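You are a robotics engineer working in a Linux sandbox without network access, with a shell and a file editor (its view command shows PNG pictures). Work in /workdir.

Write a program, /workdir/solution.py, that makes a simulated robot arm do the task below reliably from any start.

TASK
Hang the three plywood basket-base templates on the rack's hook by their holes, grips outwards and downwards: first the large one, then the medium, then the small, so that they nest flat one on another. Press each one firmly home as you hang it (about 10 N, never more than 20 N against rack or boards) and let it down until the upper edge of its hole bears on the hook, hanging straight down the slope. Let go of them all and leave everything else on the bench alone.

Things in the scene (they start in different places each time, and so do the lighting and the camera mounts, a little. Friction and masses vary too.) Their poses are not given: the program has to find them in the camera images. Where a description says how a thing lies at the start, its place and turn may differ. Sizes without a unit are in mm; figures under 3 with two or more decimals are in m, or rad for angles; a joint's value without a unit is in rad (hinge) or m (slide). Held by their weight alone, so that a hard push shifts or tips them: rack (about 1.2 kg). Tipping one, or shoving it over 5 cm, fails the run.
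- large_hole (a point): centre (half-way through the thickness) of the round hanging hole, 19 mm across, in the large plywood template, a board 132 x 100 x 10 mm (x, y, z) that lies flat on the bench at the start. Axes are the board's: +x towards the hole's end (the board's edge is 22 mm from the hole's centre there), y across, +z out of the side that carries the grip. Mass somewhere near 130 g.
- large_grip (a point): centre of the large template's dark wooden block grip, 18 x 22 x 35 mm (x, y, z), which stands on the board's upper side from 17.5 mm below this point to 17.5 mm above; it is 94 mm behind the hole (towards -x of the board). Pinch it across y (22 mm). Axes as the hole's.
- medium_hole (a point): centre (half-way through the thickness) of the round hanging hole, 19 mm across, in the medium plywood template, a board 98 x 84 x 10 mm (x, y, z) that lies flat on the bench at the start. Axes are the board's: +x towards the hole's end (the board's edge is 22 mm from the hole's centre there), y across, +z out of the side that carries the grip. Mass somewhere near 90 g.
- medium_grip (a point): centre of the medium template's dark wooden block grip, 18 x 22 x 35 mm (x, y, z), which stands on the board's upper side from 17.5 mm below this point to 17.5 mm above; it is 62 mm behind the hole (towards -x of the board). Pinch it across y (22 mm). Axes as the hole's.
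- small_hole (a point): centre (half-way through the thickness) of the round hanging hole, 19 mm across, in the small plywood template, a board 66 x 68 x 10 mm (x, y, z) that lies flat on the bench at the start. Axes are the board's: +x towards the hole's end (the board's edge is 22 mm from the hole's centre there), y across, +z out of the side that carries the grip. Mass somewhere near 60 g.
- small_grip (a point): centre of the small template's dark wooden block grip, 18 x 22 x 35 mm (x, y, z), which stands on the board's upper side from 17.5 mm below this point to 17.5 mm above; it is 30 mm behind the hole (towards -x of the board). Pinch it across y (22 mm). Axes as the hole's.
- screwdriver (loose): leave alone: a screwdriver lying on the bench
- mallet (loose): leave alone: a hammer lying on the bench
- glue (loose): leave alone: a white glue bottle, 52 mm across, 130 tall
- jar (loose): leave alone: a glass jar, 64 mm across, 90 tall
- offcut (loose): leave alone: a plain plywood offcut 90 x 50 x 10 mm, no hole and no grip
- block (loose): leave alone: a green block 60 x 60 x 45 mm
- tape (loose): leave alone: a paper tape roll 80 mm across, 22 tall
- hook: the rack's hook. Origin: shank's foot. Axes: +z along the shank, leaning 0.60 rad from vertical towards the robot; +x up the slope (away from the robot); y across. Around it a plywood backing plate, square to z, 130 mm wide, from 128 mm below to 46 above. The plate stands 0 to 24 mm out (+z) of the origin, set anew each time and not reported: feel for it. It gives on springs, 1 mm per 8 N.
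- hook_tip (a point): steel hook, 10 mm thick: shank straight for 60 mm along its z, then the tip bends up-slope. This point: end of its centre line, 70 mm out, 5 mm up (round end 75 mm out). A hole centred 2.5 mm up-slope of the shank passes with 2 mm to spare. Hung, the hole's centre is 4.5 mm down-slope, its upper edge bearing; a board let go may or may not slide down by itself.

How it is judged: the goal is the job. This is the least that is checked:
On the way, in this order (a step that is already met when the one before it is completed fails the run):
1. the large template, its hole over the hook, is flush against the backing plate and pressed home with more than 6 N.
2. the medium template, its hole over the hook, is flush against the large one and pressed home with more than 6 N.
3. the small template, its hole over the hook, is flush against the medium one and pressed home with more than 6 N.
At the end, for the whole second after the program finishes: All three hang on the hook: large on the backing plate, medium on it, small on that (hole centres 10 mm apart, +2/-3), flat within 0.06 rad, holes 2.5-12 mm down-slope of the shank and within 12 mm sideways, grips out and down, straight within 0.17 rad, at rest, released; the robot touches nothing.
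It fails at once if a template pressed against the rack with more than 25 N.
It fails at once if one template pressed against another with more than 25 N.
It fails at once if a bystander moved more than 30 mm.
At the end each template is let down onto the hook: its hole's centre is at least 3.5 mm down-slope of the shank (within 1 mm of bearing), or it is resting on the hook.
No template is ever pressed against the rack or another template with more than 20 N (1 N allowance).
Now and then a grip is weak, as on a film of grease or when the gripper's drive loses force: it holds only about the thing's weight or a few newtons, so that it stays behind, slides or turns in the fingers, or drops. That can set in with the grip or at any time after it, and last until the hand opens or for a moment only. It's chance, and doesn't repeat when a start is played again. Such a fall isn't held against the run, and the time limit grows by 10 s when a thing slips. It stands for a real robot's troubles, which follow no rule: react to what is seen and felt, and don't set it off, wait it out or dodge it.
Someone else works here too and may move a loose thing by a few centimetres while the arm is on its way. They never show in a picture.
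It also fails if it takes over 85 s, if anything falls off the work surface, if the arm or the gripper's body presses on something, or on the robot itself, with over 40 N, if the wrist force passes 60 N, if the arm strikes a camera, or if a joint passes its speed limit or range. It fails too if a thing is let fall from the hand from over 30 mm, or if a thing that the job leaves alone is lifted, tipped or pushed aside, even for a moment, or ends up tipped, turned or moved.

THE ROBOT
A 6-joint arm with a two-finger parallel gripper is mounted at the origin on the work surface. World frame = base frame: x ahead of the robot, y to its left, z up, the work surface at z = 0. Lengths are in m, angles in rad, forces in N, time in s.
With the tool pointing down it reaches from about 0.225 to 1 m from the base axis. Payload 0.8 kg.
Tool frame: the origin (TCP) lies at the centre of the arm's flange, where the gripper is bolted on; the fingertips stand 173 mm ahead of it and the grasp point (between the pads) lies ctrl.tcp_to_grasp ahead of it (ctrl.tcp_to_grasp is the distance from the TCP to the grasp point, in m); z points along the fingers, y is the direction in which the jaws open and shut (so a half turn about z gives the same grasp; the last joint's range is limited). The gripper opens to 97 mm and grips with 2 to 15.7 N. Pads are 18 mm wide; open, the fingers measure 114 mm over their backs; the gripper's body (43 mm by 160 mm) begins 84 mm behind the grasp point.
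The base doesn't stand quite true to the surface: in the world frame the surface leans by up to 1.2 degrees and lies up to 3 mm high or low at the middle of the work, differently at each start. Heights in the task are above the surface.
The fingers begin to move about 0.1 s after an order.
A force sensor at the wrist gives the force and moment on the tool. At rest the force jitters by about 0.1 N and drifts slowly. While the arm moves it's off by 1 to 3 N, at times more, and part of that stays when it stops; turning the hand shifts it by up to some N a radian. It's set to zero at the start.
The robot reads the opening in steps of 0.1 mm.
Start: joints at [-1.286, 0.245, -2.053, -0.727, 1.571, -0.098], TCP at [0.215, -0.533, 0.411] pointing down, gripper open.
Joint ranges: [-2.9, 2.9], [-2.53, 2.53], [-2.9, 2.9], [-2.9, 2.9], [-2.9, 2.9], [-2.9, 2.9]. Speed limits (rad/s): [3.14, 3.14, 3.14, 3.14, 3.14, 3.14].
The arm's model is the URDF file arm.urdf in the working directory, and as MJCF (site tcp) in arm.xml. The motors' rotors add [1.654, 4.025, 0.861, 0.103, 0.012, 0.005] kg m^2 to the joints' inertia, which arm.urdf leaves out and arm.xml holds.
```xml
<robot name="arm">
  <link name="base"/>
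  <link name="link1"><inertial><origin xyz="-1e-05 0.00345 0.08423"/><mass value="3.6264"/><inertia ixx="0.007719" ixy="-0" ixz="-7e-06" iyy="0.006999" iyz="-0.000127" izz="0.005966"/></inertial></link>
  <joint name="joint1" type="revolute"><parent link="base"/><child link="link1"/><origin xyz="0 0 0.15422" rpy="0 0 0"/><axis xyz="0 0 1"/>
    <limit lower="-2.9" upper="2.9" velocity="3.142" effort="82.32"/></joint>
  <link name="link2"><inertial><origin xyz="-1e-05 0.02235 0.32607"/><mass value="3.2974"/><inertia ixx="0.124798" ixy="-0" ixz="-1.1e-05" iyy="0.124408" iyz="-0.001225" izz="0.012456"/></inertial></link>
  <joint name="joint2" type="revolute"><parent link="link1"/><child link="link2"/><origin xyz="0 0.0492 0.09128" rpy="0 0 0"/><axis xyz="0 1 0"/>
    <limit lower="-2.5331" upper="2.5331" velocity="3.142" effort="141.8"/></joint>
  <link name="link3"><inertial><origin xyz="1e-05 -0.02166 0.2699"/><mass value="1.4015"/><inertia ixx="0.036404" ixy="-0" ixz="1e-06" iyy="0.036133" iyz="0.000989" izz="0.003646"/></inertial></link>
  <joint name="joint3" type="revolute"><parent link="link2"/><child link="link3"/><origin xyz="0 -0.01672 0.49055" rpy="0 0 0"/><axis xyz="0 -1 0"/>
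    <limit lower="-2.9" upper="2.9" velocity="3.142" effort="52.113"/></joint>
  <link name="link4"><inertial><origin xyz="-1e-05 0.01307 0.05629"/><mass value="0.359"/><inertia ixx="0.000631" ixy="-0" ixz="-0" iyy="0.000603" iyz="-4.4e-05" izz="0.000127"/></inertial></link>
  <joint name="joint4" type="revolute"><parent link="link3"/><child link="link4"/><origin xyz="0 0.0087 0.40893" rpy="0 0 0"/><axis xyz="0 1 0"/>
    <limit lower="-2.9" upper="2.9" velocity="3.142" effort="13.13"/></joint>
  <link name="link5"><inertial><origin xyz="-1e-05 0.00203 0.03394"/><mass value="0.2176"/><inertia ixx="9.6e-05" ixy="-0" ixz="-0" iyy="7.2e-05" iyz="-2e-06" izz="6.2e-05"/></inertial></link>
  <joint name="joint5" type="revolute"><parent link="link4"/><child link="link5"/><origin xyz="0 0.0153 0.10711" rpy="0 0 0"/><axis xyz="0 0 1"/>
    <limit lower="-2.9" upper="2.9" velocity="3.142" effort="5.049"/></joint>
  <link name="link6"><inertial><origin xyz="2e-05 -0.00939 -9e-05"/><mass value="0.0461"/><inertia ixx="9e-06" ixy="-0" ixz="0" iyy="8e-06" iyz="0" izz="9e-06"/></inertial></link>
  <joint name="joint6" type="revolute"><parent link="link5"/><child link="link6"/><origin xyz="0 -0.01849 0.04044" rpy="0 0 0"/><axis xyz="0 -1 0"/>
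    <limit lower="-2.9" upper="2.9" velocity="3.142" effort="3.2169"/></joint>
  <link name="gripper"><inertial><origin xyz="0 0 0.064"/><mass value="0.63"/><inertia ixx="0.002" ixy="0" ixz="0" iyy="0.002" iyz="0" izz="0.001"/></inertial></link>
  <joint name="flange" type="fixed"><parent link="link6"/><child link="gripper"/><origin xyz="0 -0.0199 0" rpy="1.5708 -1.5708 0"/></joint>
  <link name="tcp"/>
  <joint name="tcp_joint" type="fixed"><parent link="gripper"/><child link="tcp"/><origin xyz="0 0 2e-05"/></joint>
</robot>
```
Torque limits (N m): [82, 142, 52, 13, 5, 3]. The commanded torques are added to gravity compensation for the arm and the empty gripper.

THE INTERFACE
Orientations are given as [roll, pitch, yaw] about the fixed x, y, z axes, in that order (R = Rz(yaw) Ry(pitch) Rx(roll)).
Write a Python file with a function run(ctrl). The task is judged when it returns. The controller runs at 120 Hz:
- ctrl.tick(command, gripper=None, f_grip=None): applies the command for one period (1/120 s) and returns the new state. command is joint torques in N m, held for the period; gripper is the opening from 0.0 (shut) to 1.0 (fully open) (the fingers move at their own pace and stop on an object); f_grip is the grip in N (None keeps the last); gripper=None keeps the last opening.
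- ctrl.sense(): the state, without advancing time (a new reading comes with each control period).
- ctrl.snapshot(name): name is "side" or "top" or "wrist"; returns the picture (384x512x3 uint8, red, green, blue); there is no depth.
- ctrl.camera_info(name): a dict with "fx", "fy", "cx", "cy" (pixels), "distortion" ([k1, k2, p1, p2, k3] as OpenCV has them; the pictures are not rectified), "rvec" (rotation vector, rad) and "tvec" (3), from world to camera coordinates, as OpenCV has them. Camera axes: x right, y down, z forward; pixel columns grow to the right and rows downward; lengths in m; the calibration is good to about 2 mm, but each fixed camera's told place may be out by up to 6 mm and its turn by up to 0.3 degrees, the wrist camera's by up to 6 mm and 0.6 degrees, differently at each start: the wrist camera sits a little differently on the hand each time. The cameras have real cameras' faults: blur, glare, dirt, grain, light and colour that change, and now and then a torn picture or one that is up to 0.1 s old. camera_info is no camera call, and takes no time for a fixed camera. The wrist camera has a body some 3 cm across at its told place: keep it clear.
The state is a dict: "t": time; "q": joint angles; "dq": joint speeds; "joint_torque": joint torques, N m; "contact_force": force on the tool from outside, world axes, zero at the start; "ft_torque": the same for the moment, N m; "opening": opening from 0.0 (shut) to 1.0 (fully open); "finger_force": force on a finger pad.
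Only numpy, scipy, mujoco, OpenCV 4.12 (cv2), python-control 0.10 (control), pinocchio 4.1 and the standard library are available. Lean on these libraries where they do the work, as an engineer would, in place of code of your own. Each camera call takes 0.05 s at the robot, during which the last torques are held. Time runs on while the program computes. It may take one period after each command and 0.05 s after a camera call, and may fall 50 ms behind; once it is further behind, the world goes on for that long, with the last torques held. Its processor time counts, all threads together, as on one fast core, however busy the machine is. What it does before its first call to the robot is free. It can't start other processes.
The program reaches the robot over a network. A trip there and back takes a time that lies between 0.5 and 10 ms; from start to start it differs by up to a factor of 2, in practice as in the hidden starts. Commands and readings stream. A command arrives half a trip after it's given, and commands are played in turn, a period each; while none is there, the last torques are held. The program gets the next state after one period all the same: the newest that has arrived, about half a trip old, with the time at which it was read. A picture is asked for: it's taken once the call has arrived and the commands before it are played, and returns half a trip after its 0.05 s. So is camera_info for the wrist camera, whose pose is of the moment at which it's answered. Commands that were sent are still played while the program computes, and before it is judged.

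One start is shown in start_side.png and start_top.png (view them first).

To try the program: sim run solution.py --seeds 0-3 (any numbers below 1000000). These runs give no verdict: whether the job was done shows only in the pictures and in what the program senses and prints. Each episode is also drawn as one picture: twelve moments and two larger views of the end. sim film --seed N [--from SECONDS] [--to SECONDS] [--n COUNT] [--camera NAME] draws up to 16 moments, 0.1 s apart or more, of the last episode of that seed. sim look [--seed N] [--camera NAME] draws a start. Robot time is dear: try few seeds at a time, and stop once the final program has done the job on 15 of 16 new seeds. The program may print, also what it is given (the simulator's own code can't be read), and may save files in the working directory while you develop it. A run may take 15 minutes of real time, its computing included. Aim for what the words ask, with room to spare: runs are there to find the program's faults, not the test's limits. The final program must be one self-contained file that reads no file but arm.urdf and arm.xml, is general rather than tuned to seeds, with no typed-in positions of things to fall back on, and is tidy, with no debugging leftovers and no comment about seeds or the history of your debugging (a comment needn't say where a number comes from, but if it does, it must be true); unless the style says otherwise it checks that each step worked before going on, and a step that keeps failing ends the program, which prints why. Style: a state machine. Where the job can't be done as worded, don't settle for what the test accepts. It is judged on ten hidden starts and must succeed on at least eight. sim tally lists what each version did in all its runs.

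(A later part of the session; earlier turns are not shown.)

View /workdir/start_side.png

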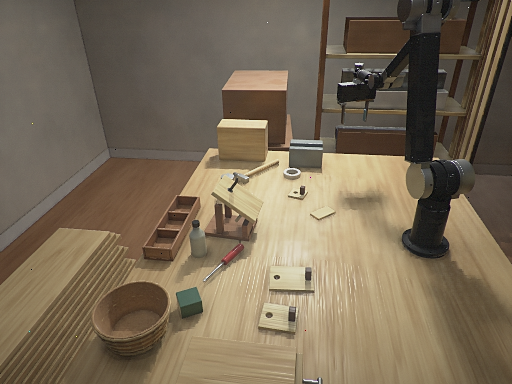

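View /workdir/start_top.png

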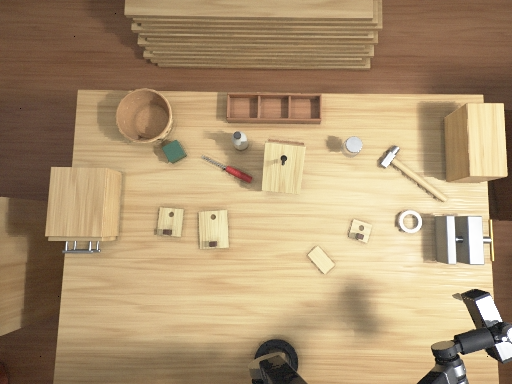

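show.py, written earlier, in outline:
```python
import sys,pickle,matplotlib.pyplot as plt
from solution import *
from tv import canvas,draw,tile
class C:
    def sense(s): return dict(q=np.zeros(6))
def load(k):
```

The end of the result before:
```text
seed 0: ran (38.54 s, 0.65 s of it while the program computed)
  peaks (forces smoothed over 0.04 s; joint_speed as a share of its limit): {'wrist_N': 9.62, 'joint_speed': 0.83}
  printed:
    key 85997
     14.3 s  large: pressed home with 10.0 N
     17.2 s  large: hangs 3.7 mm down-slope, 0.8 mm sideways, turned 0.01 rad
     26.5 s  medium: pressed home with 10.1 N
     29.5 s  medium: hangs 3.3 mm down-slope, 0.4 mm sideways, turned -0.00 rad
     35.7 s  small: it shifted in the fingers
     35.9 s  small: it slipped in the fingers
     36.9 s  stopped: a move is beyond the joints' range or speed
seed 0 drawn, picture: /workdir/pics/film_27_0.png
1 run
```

```bash
cd /workdir; python show.py 85997; cp m.png m1.png; cp p.png p1.png; python show.py 85997 29 50 >/dev/null
```

View /workdir/m1.png

View /workdir/p1.png

View /workdir/m.png

```text
calibrate@0.0 survey@0.1 measure_rack@0.3 locate@4.1 approach@5.8 grasp@6.5 lift@7.9 carry@8.5 aim@10.3 thread@10.8 press@12.7 let_down@14.3 release@15.6 verify@16.4 locate@17.2 approach@18.6 grasp@19.4 lift@20.7 carry@21.3 aim@22.9 thread@23.4 press@25.0 let_down@26.5 release@27.9 verify@28.7 locate@29.5 approach@30.9 grasp@31.6 lift@33.0 carry@33.6 aim@35.1 aim@35.7 set_down@35.9
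0.1 calibrate
0.3 survey find_rack 1.34 find_template 1.43 find_template 1.55 find_template 1.35
2.4 measure_rack find_rack 1.22
3.3 measure_rack
4.1 measure_rack rack [ 688.6 -126.4  171.7] [  10.1  -10.5 -139.1] out 21.9 share 0.90 dm [-0.9 -0.3 -2.6]
5.8 locate find_template 1.33 fit 0.80 [537.1 429.6  17.8]
6.5 approach find_template 1.29 fit 0.76 [536.6 429.5  17.6]
7.9 grasp fit 0.81 [536.5 429.5  17.2] held [ 0.2  0.2 -0.3] [0.3 2.5 1.7]
8.5 lift fit 0.81 [537.4 429.3  38.5] held [ 0.8  0.3 -0.9] [1.  4.1 2.1]
10.4 aim fit 0.84 [ 649.9 -122.6  230.6] held [ 0.7 -0.2 -0.2] [-1.6 -7.8 -2. ]
14.3 press fit 0.84 [ 688.3 -125.6  178. ] held [ 0.7  0.3 -0.8] [-1.8  2.9  2.2]
17.2 verify find_template 1.12 fit 0.88 [ 682.2 -124.7  174.7]
18.6 locate find_template 1.52 fit 0.74 [476.8 227.6  14. ]
19.4 approach find_template 1.43 fit 0.74 [476.6 227.5  14.6]
20.7 grasp fit 0.87 [476.6 227.4  14.3] held [ 0.1  0.3 -0.3] [2.2 5.2 2.5]
21.3 lift fit 0.81 [476.9 227.3  35.9] held [ 0.1  0.3 -0.6] [1.  3.9 2.9]
23.0 aim fit 0.85 [ 650.6 -122.1  230.1] held [ 0.2  0.3 -0.7] [-2.   3.8  3. ]
26.5 press fit 0.87 [ 682.7 -125.4  185.9] held [ 0.2  0.4 -1.1] [-2.5  9.3  3.3]
29.5 verify find_template 1.16 fit 0.84 [ 677.6 -124.5  182. ]
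30.9 locate find_template 1.50 fit 0.84 [ 535.2 -334.     7. ]
31.6 approach find_template 1.41 fit 0.75 [ 535.3 -334.2    9.2]
33.0 grasp fit 0.79 [ 535.4 -333.7    9.5] held [0.1 0.5 0.1] [  2.5 -11.5  -2.7]
33.6 lift fit 0.88 [ 535.5 -333.9   30.8] held [ 0.1  0.4 -0.3] [  3.7 -16.6  -3.9]
35.2 aim fit 0.79 [ 648.1 -121.2  221.1] held [-7.2  0.2 -6.7] [  0.8 142.2   2.2]
35.9 aim fit 0.85 [ 653.6 -122.3  219.4] held [-12.2   0.2 -10.9] [-0.3 94.1  5.1]
```

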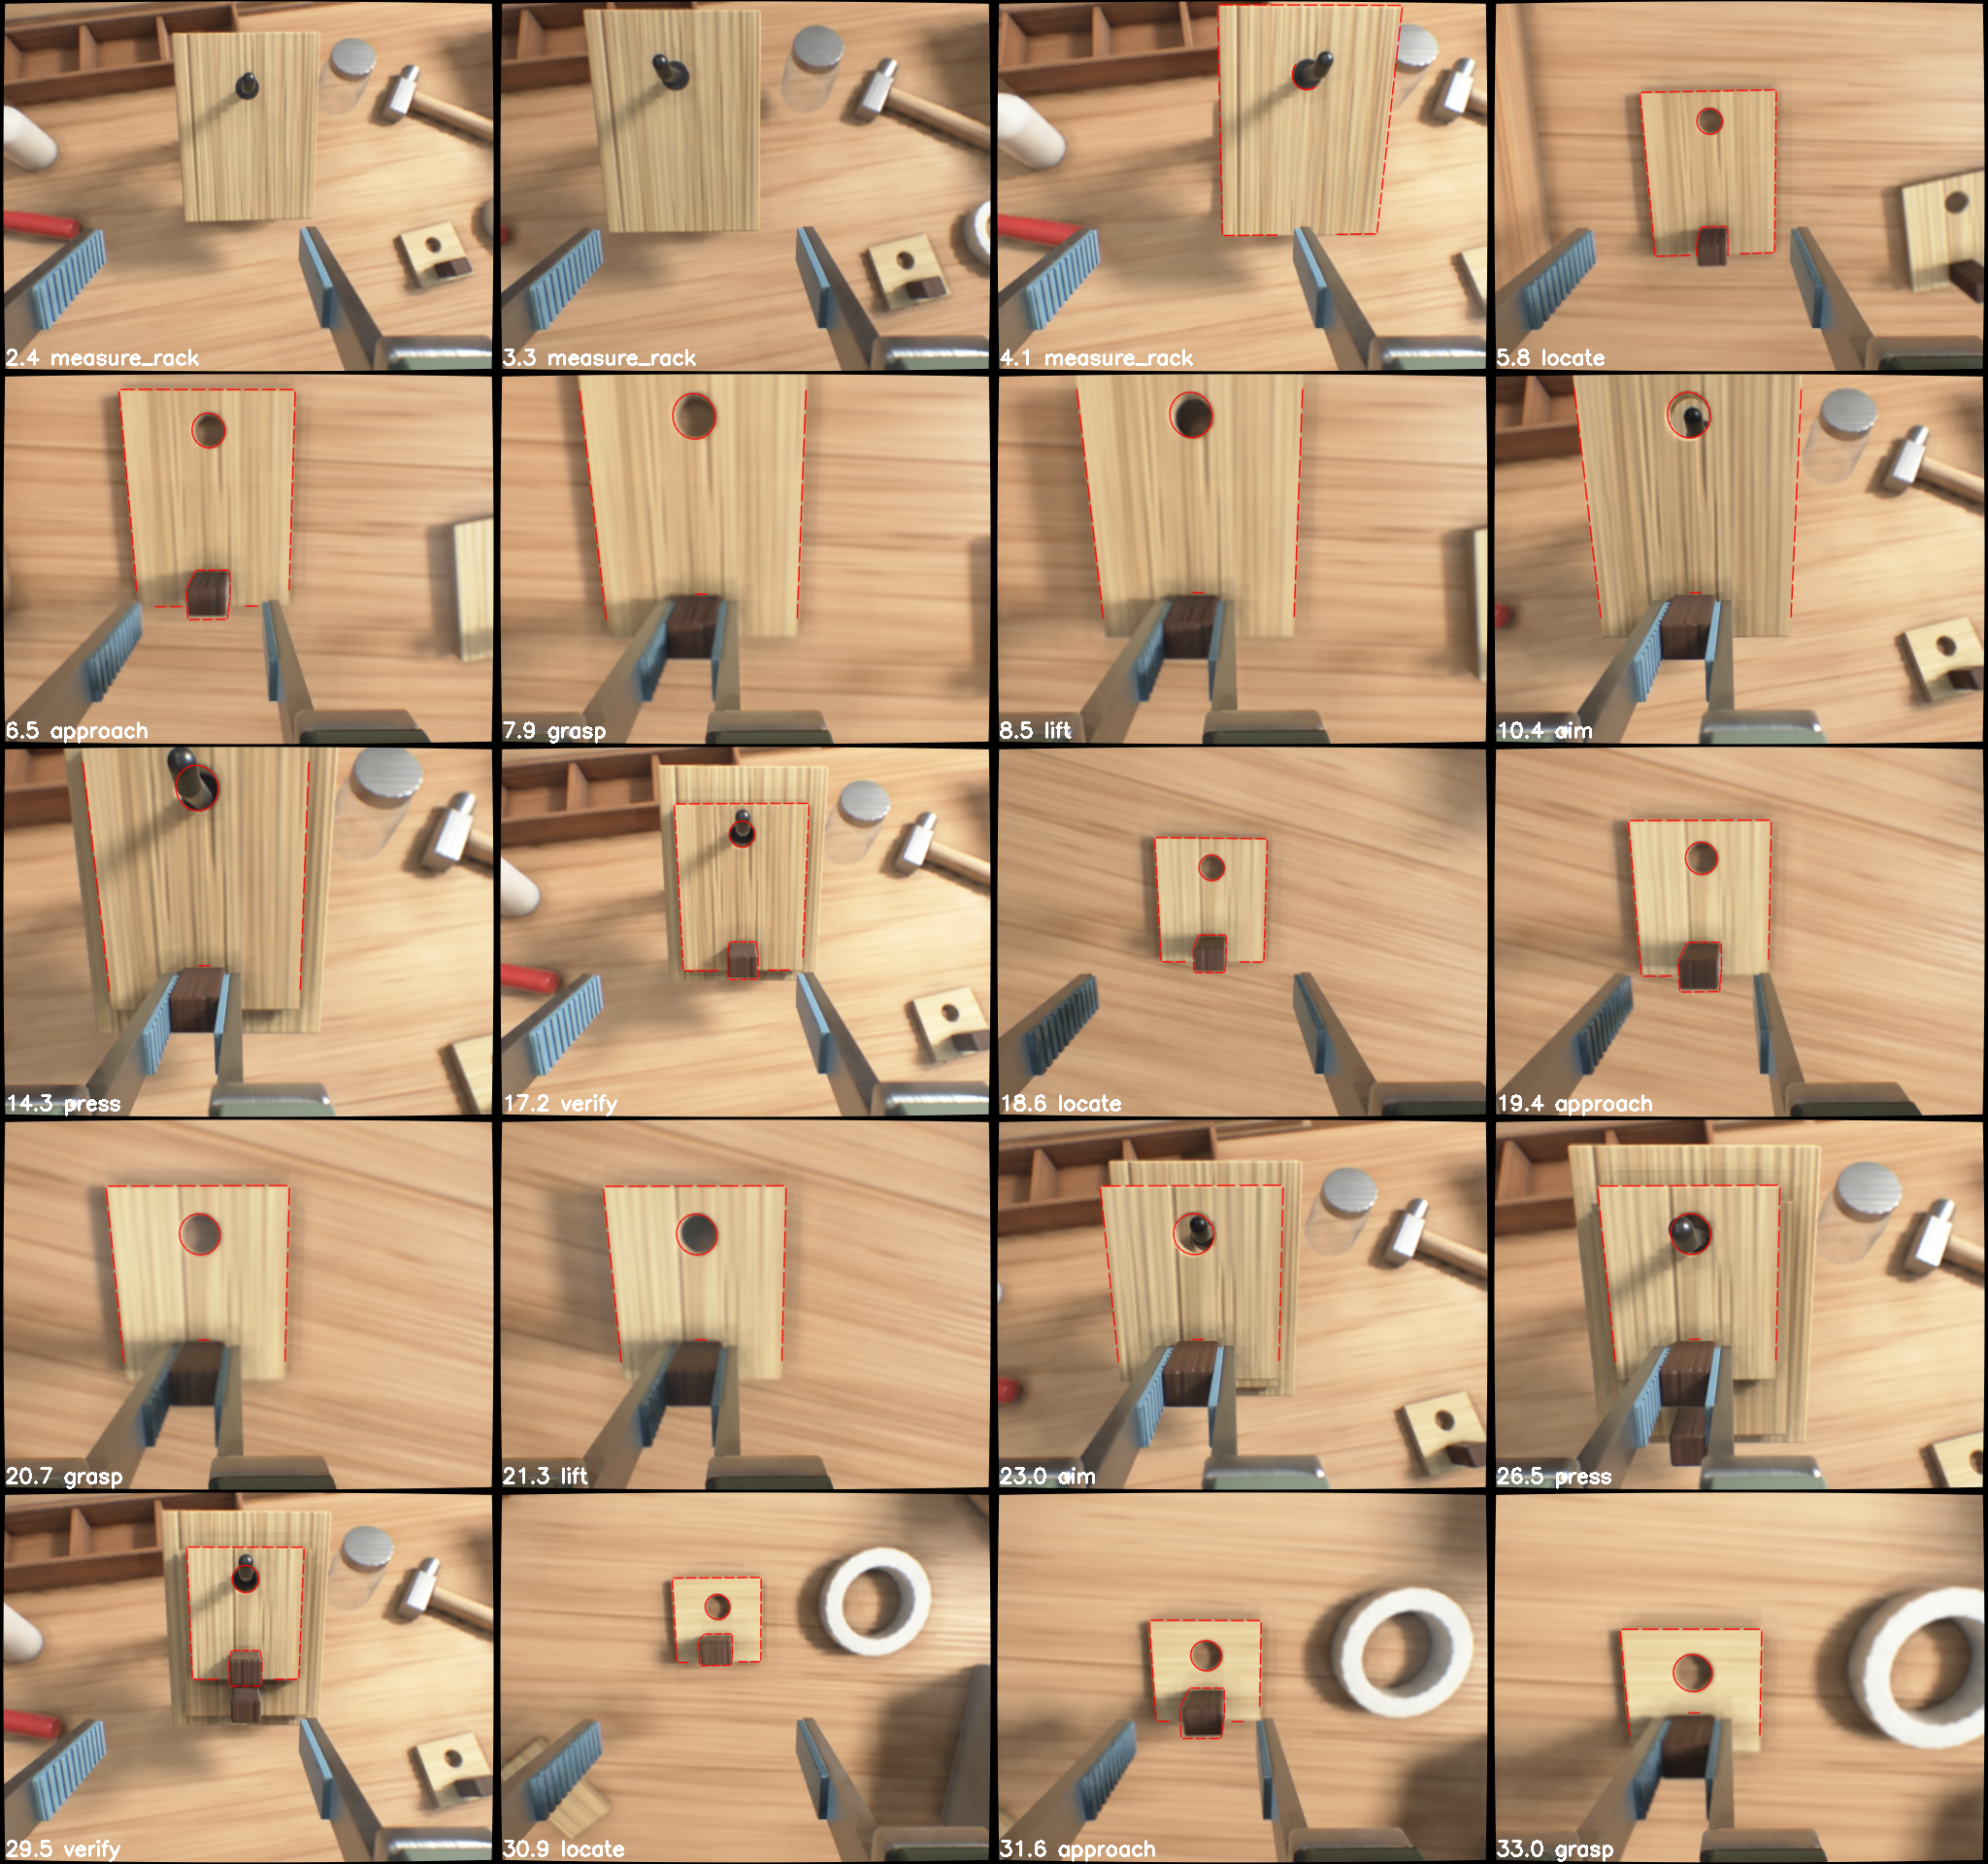

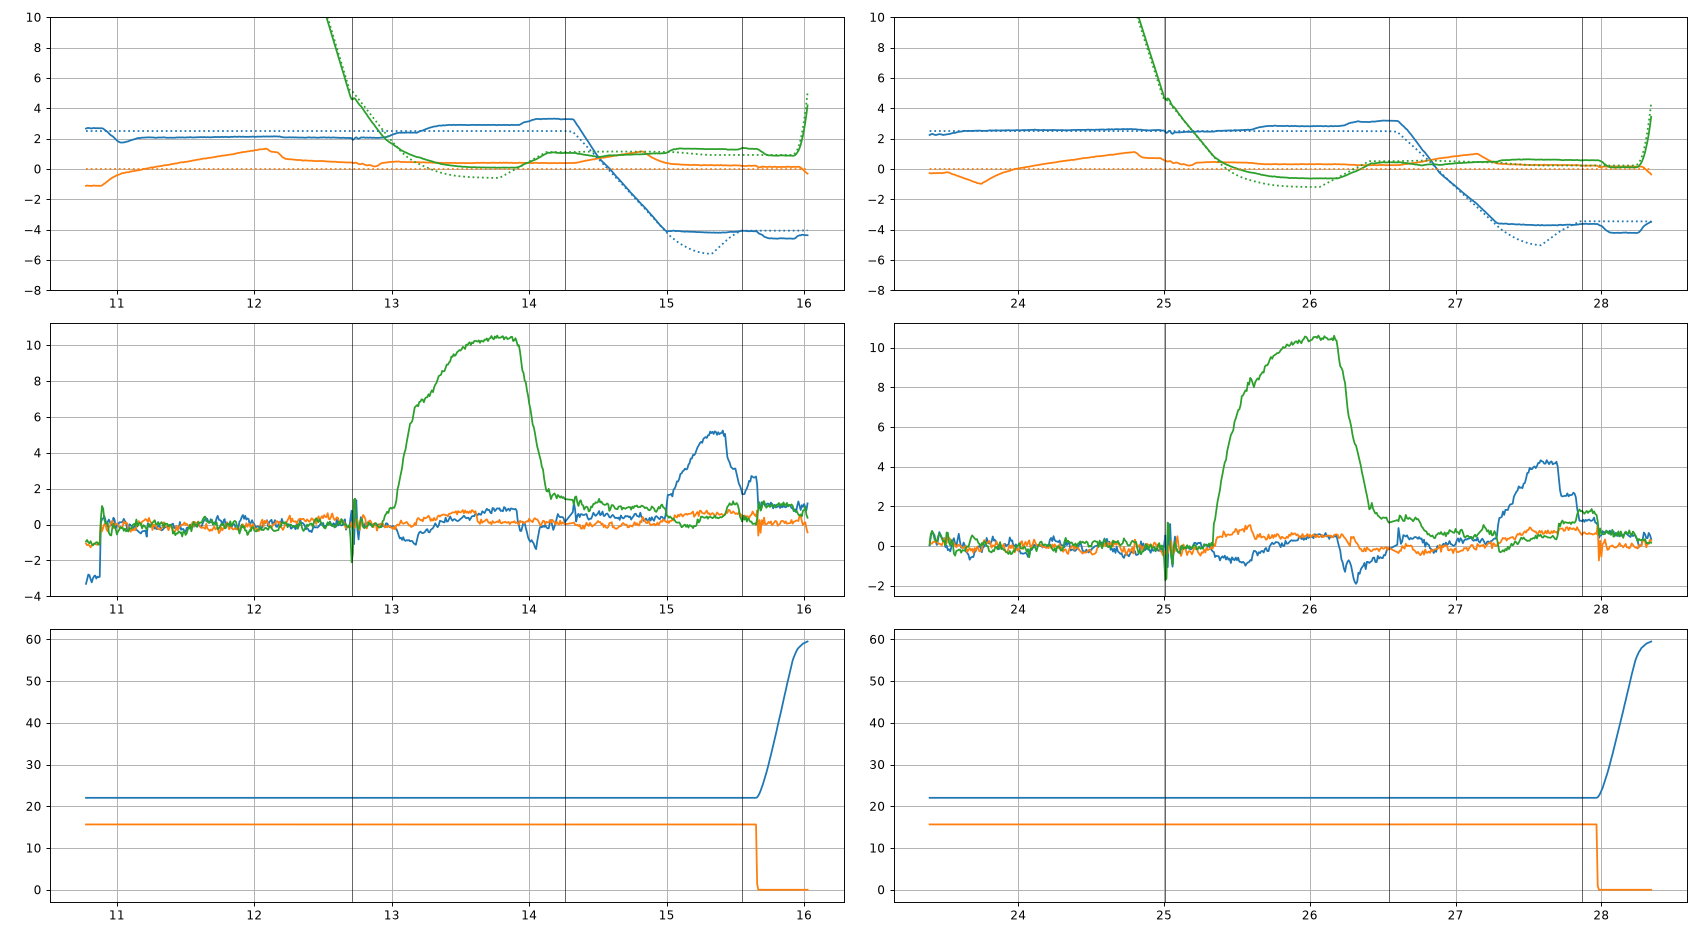

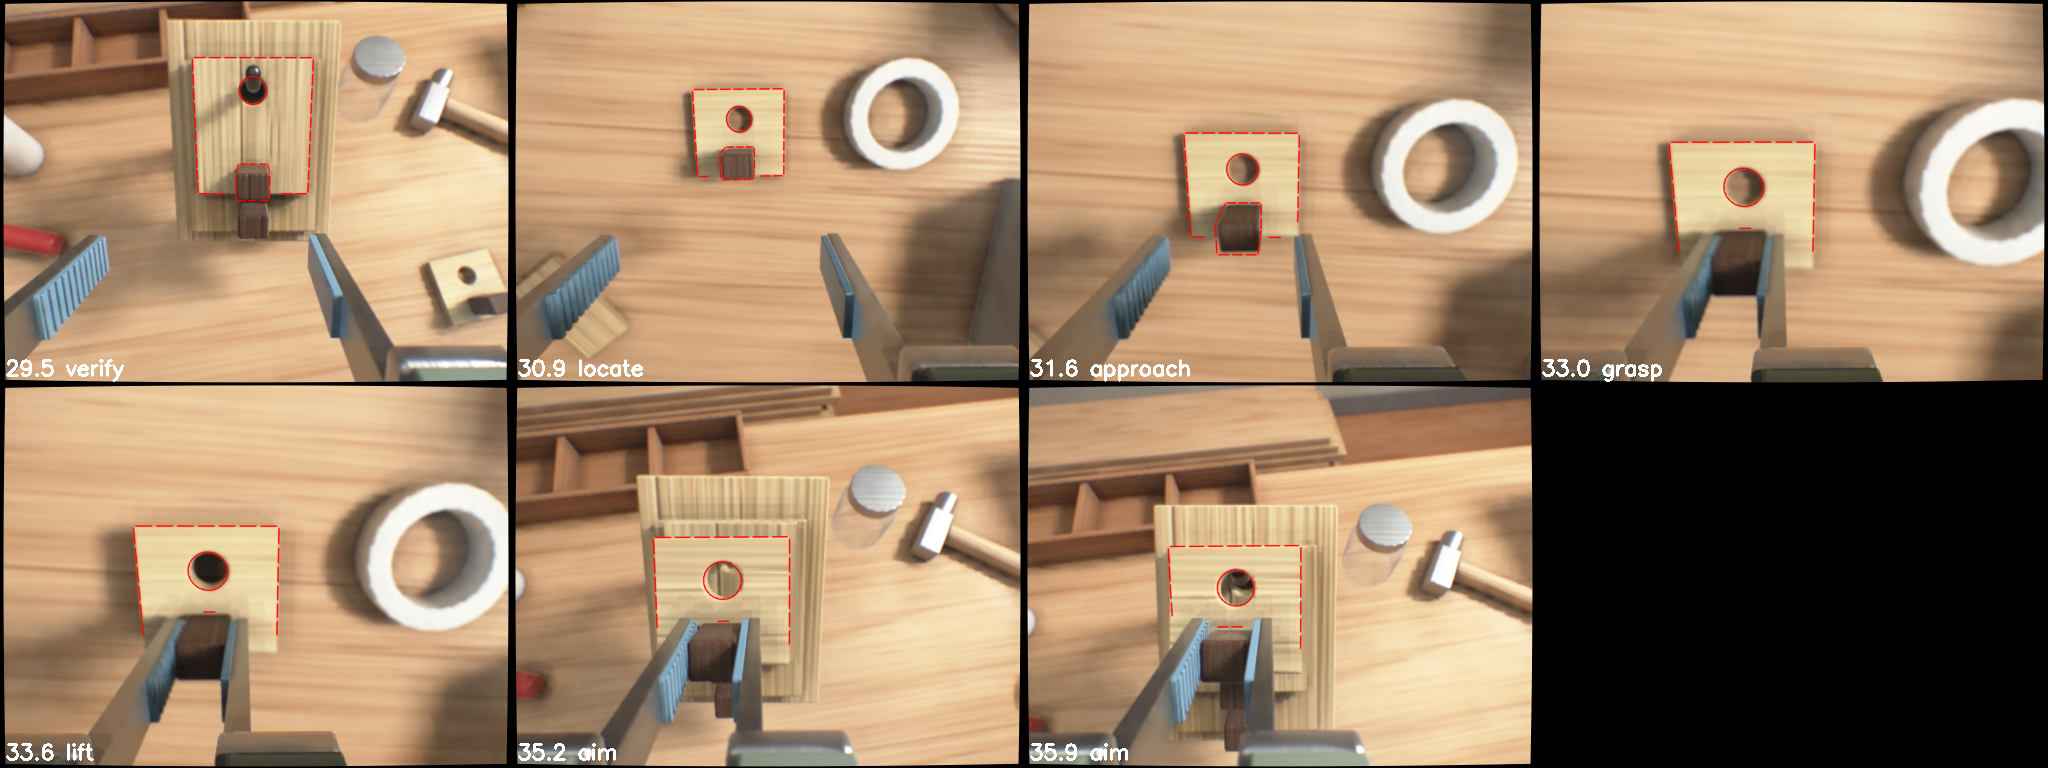

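```bash
cd /workdir; cat > lg.py <<'E'
from show import *
L,S,E=load(sys.argv[1]); t0,t1=map(float,sys.argv[2:4]); l=L[(L[:,0]>t0)&(L[:,0]<t1)];t=l[:,0]
f,a=plt.subplots(5,figsize=(20,13),sharex=True)
dq=np.gradient(l[:,7:13],axis=0)*120
a[0].plot(t,dq);a[0].legend('123456');a[1].plot(t,(l[:,7:13]-dq/120*2.3-l[:,1:7])*1e3);a[1].set_ylim(-10,10);a[2].plot(t,l[:,13:16]);a[3].plot(t,l[:,16:19]);a[4].plot(t,l[:,19]*97,t,l[:,20]);a[4].set_ylim(0,30)
for x in a:x.grid()
for e in E:
    if t0<e[0]<t1: a[4].text(e[0],1,e[1],rotation=90); [x.axvline(e[0],c='k',lw=.4) for x in a]
plt.tight_layout();plt.savefig('p.png',dpi=85)
E
python lg.py 85997 15 40; sim film --seed 0 --from 33.4 --to 37.5 --n 12 --camera side
```

View /workdir/p.png

View /workdir/pics/film_27_0.png

```text
picture: /workdir/pics/part_0_0.png
```

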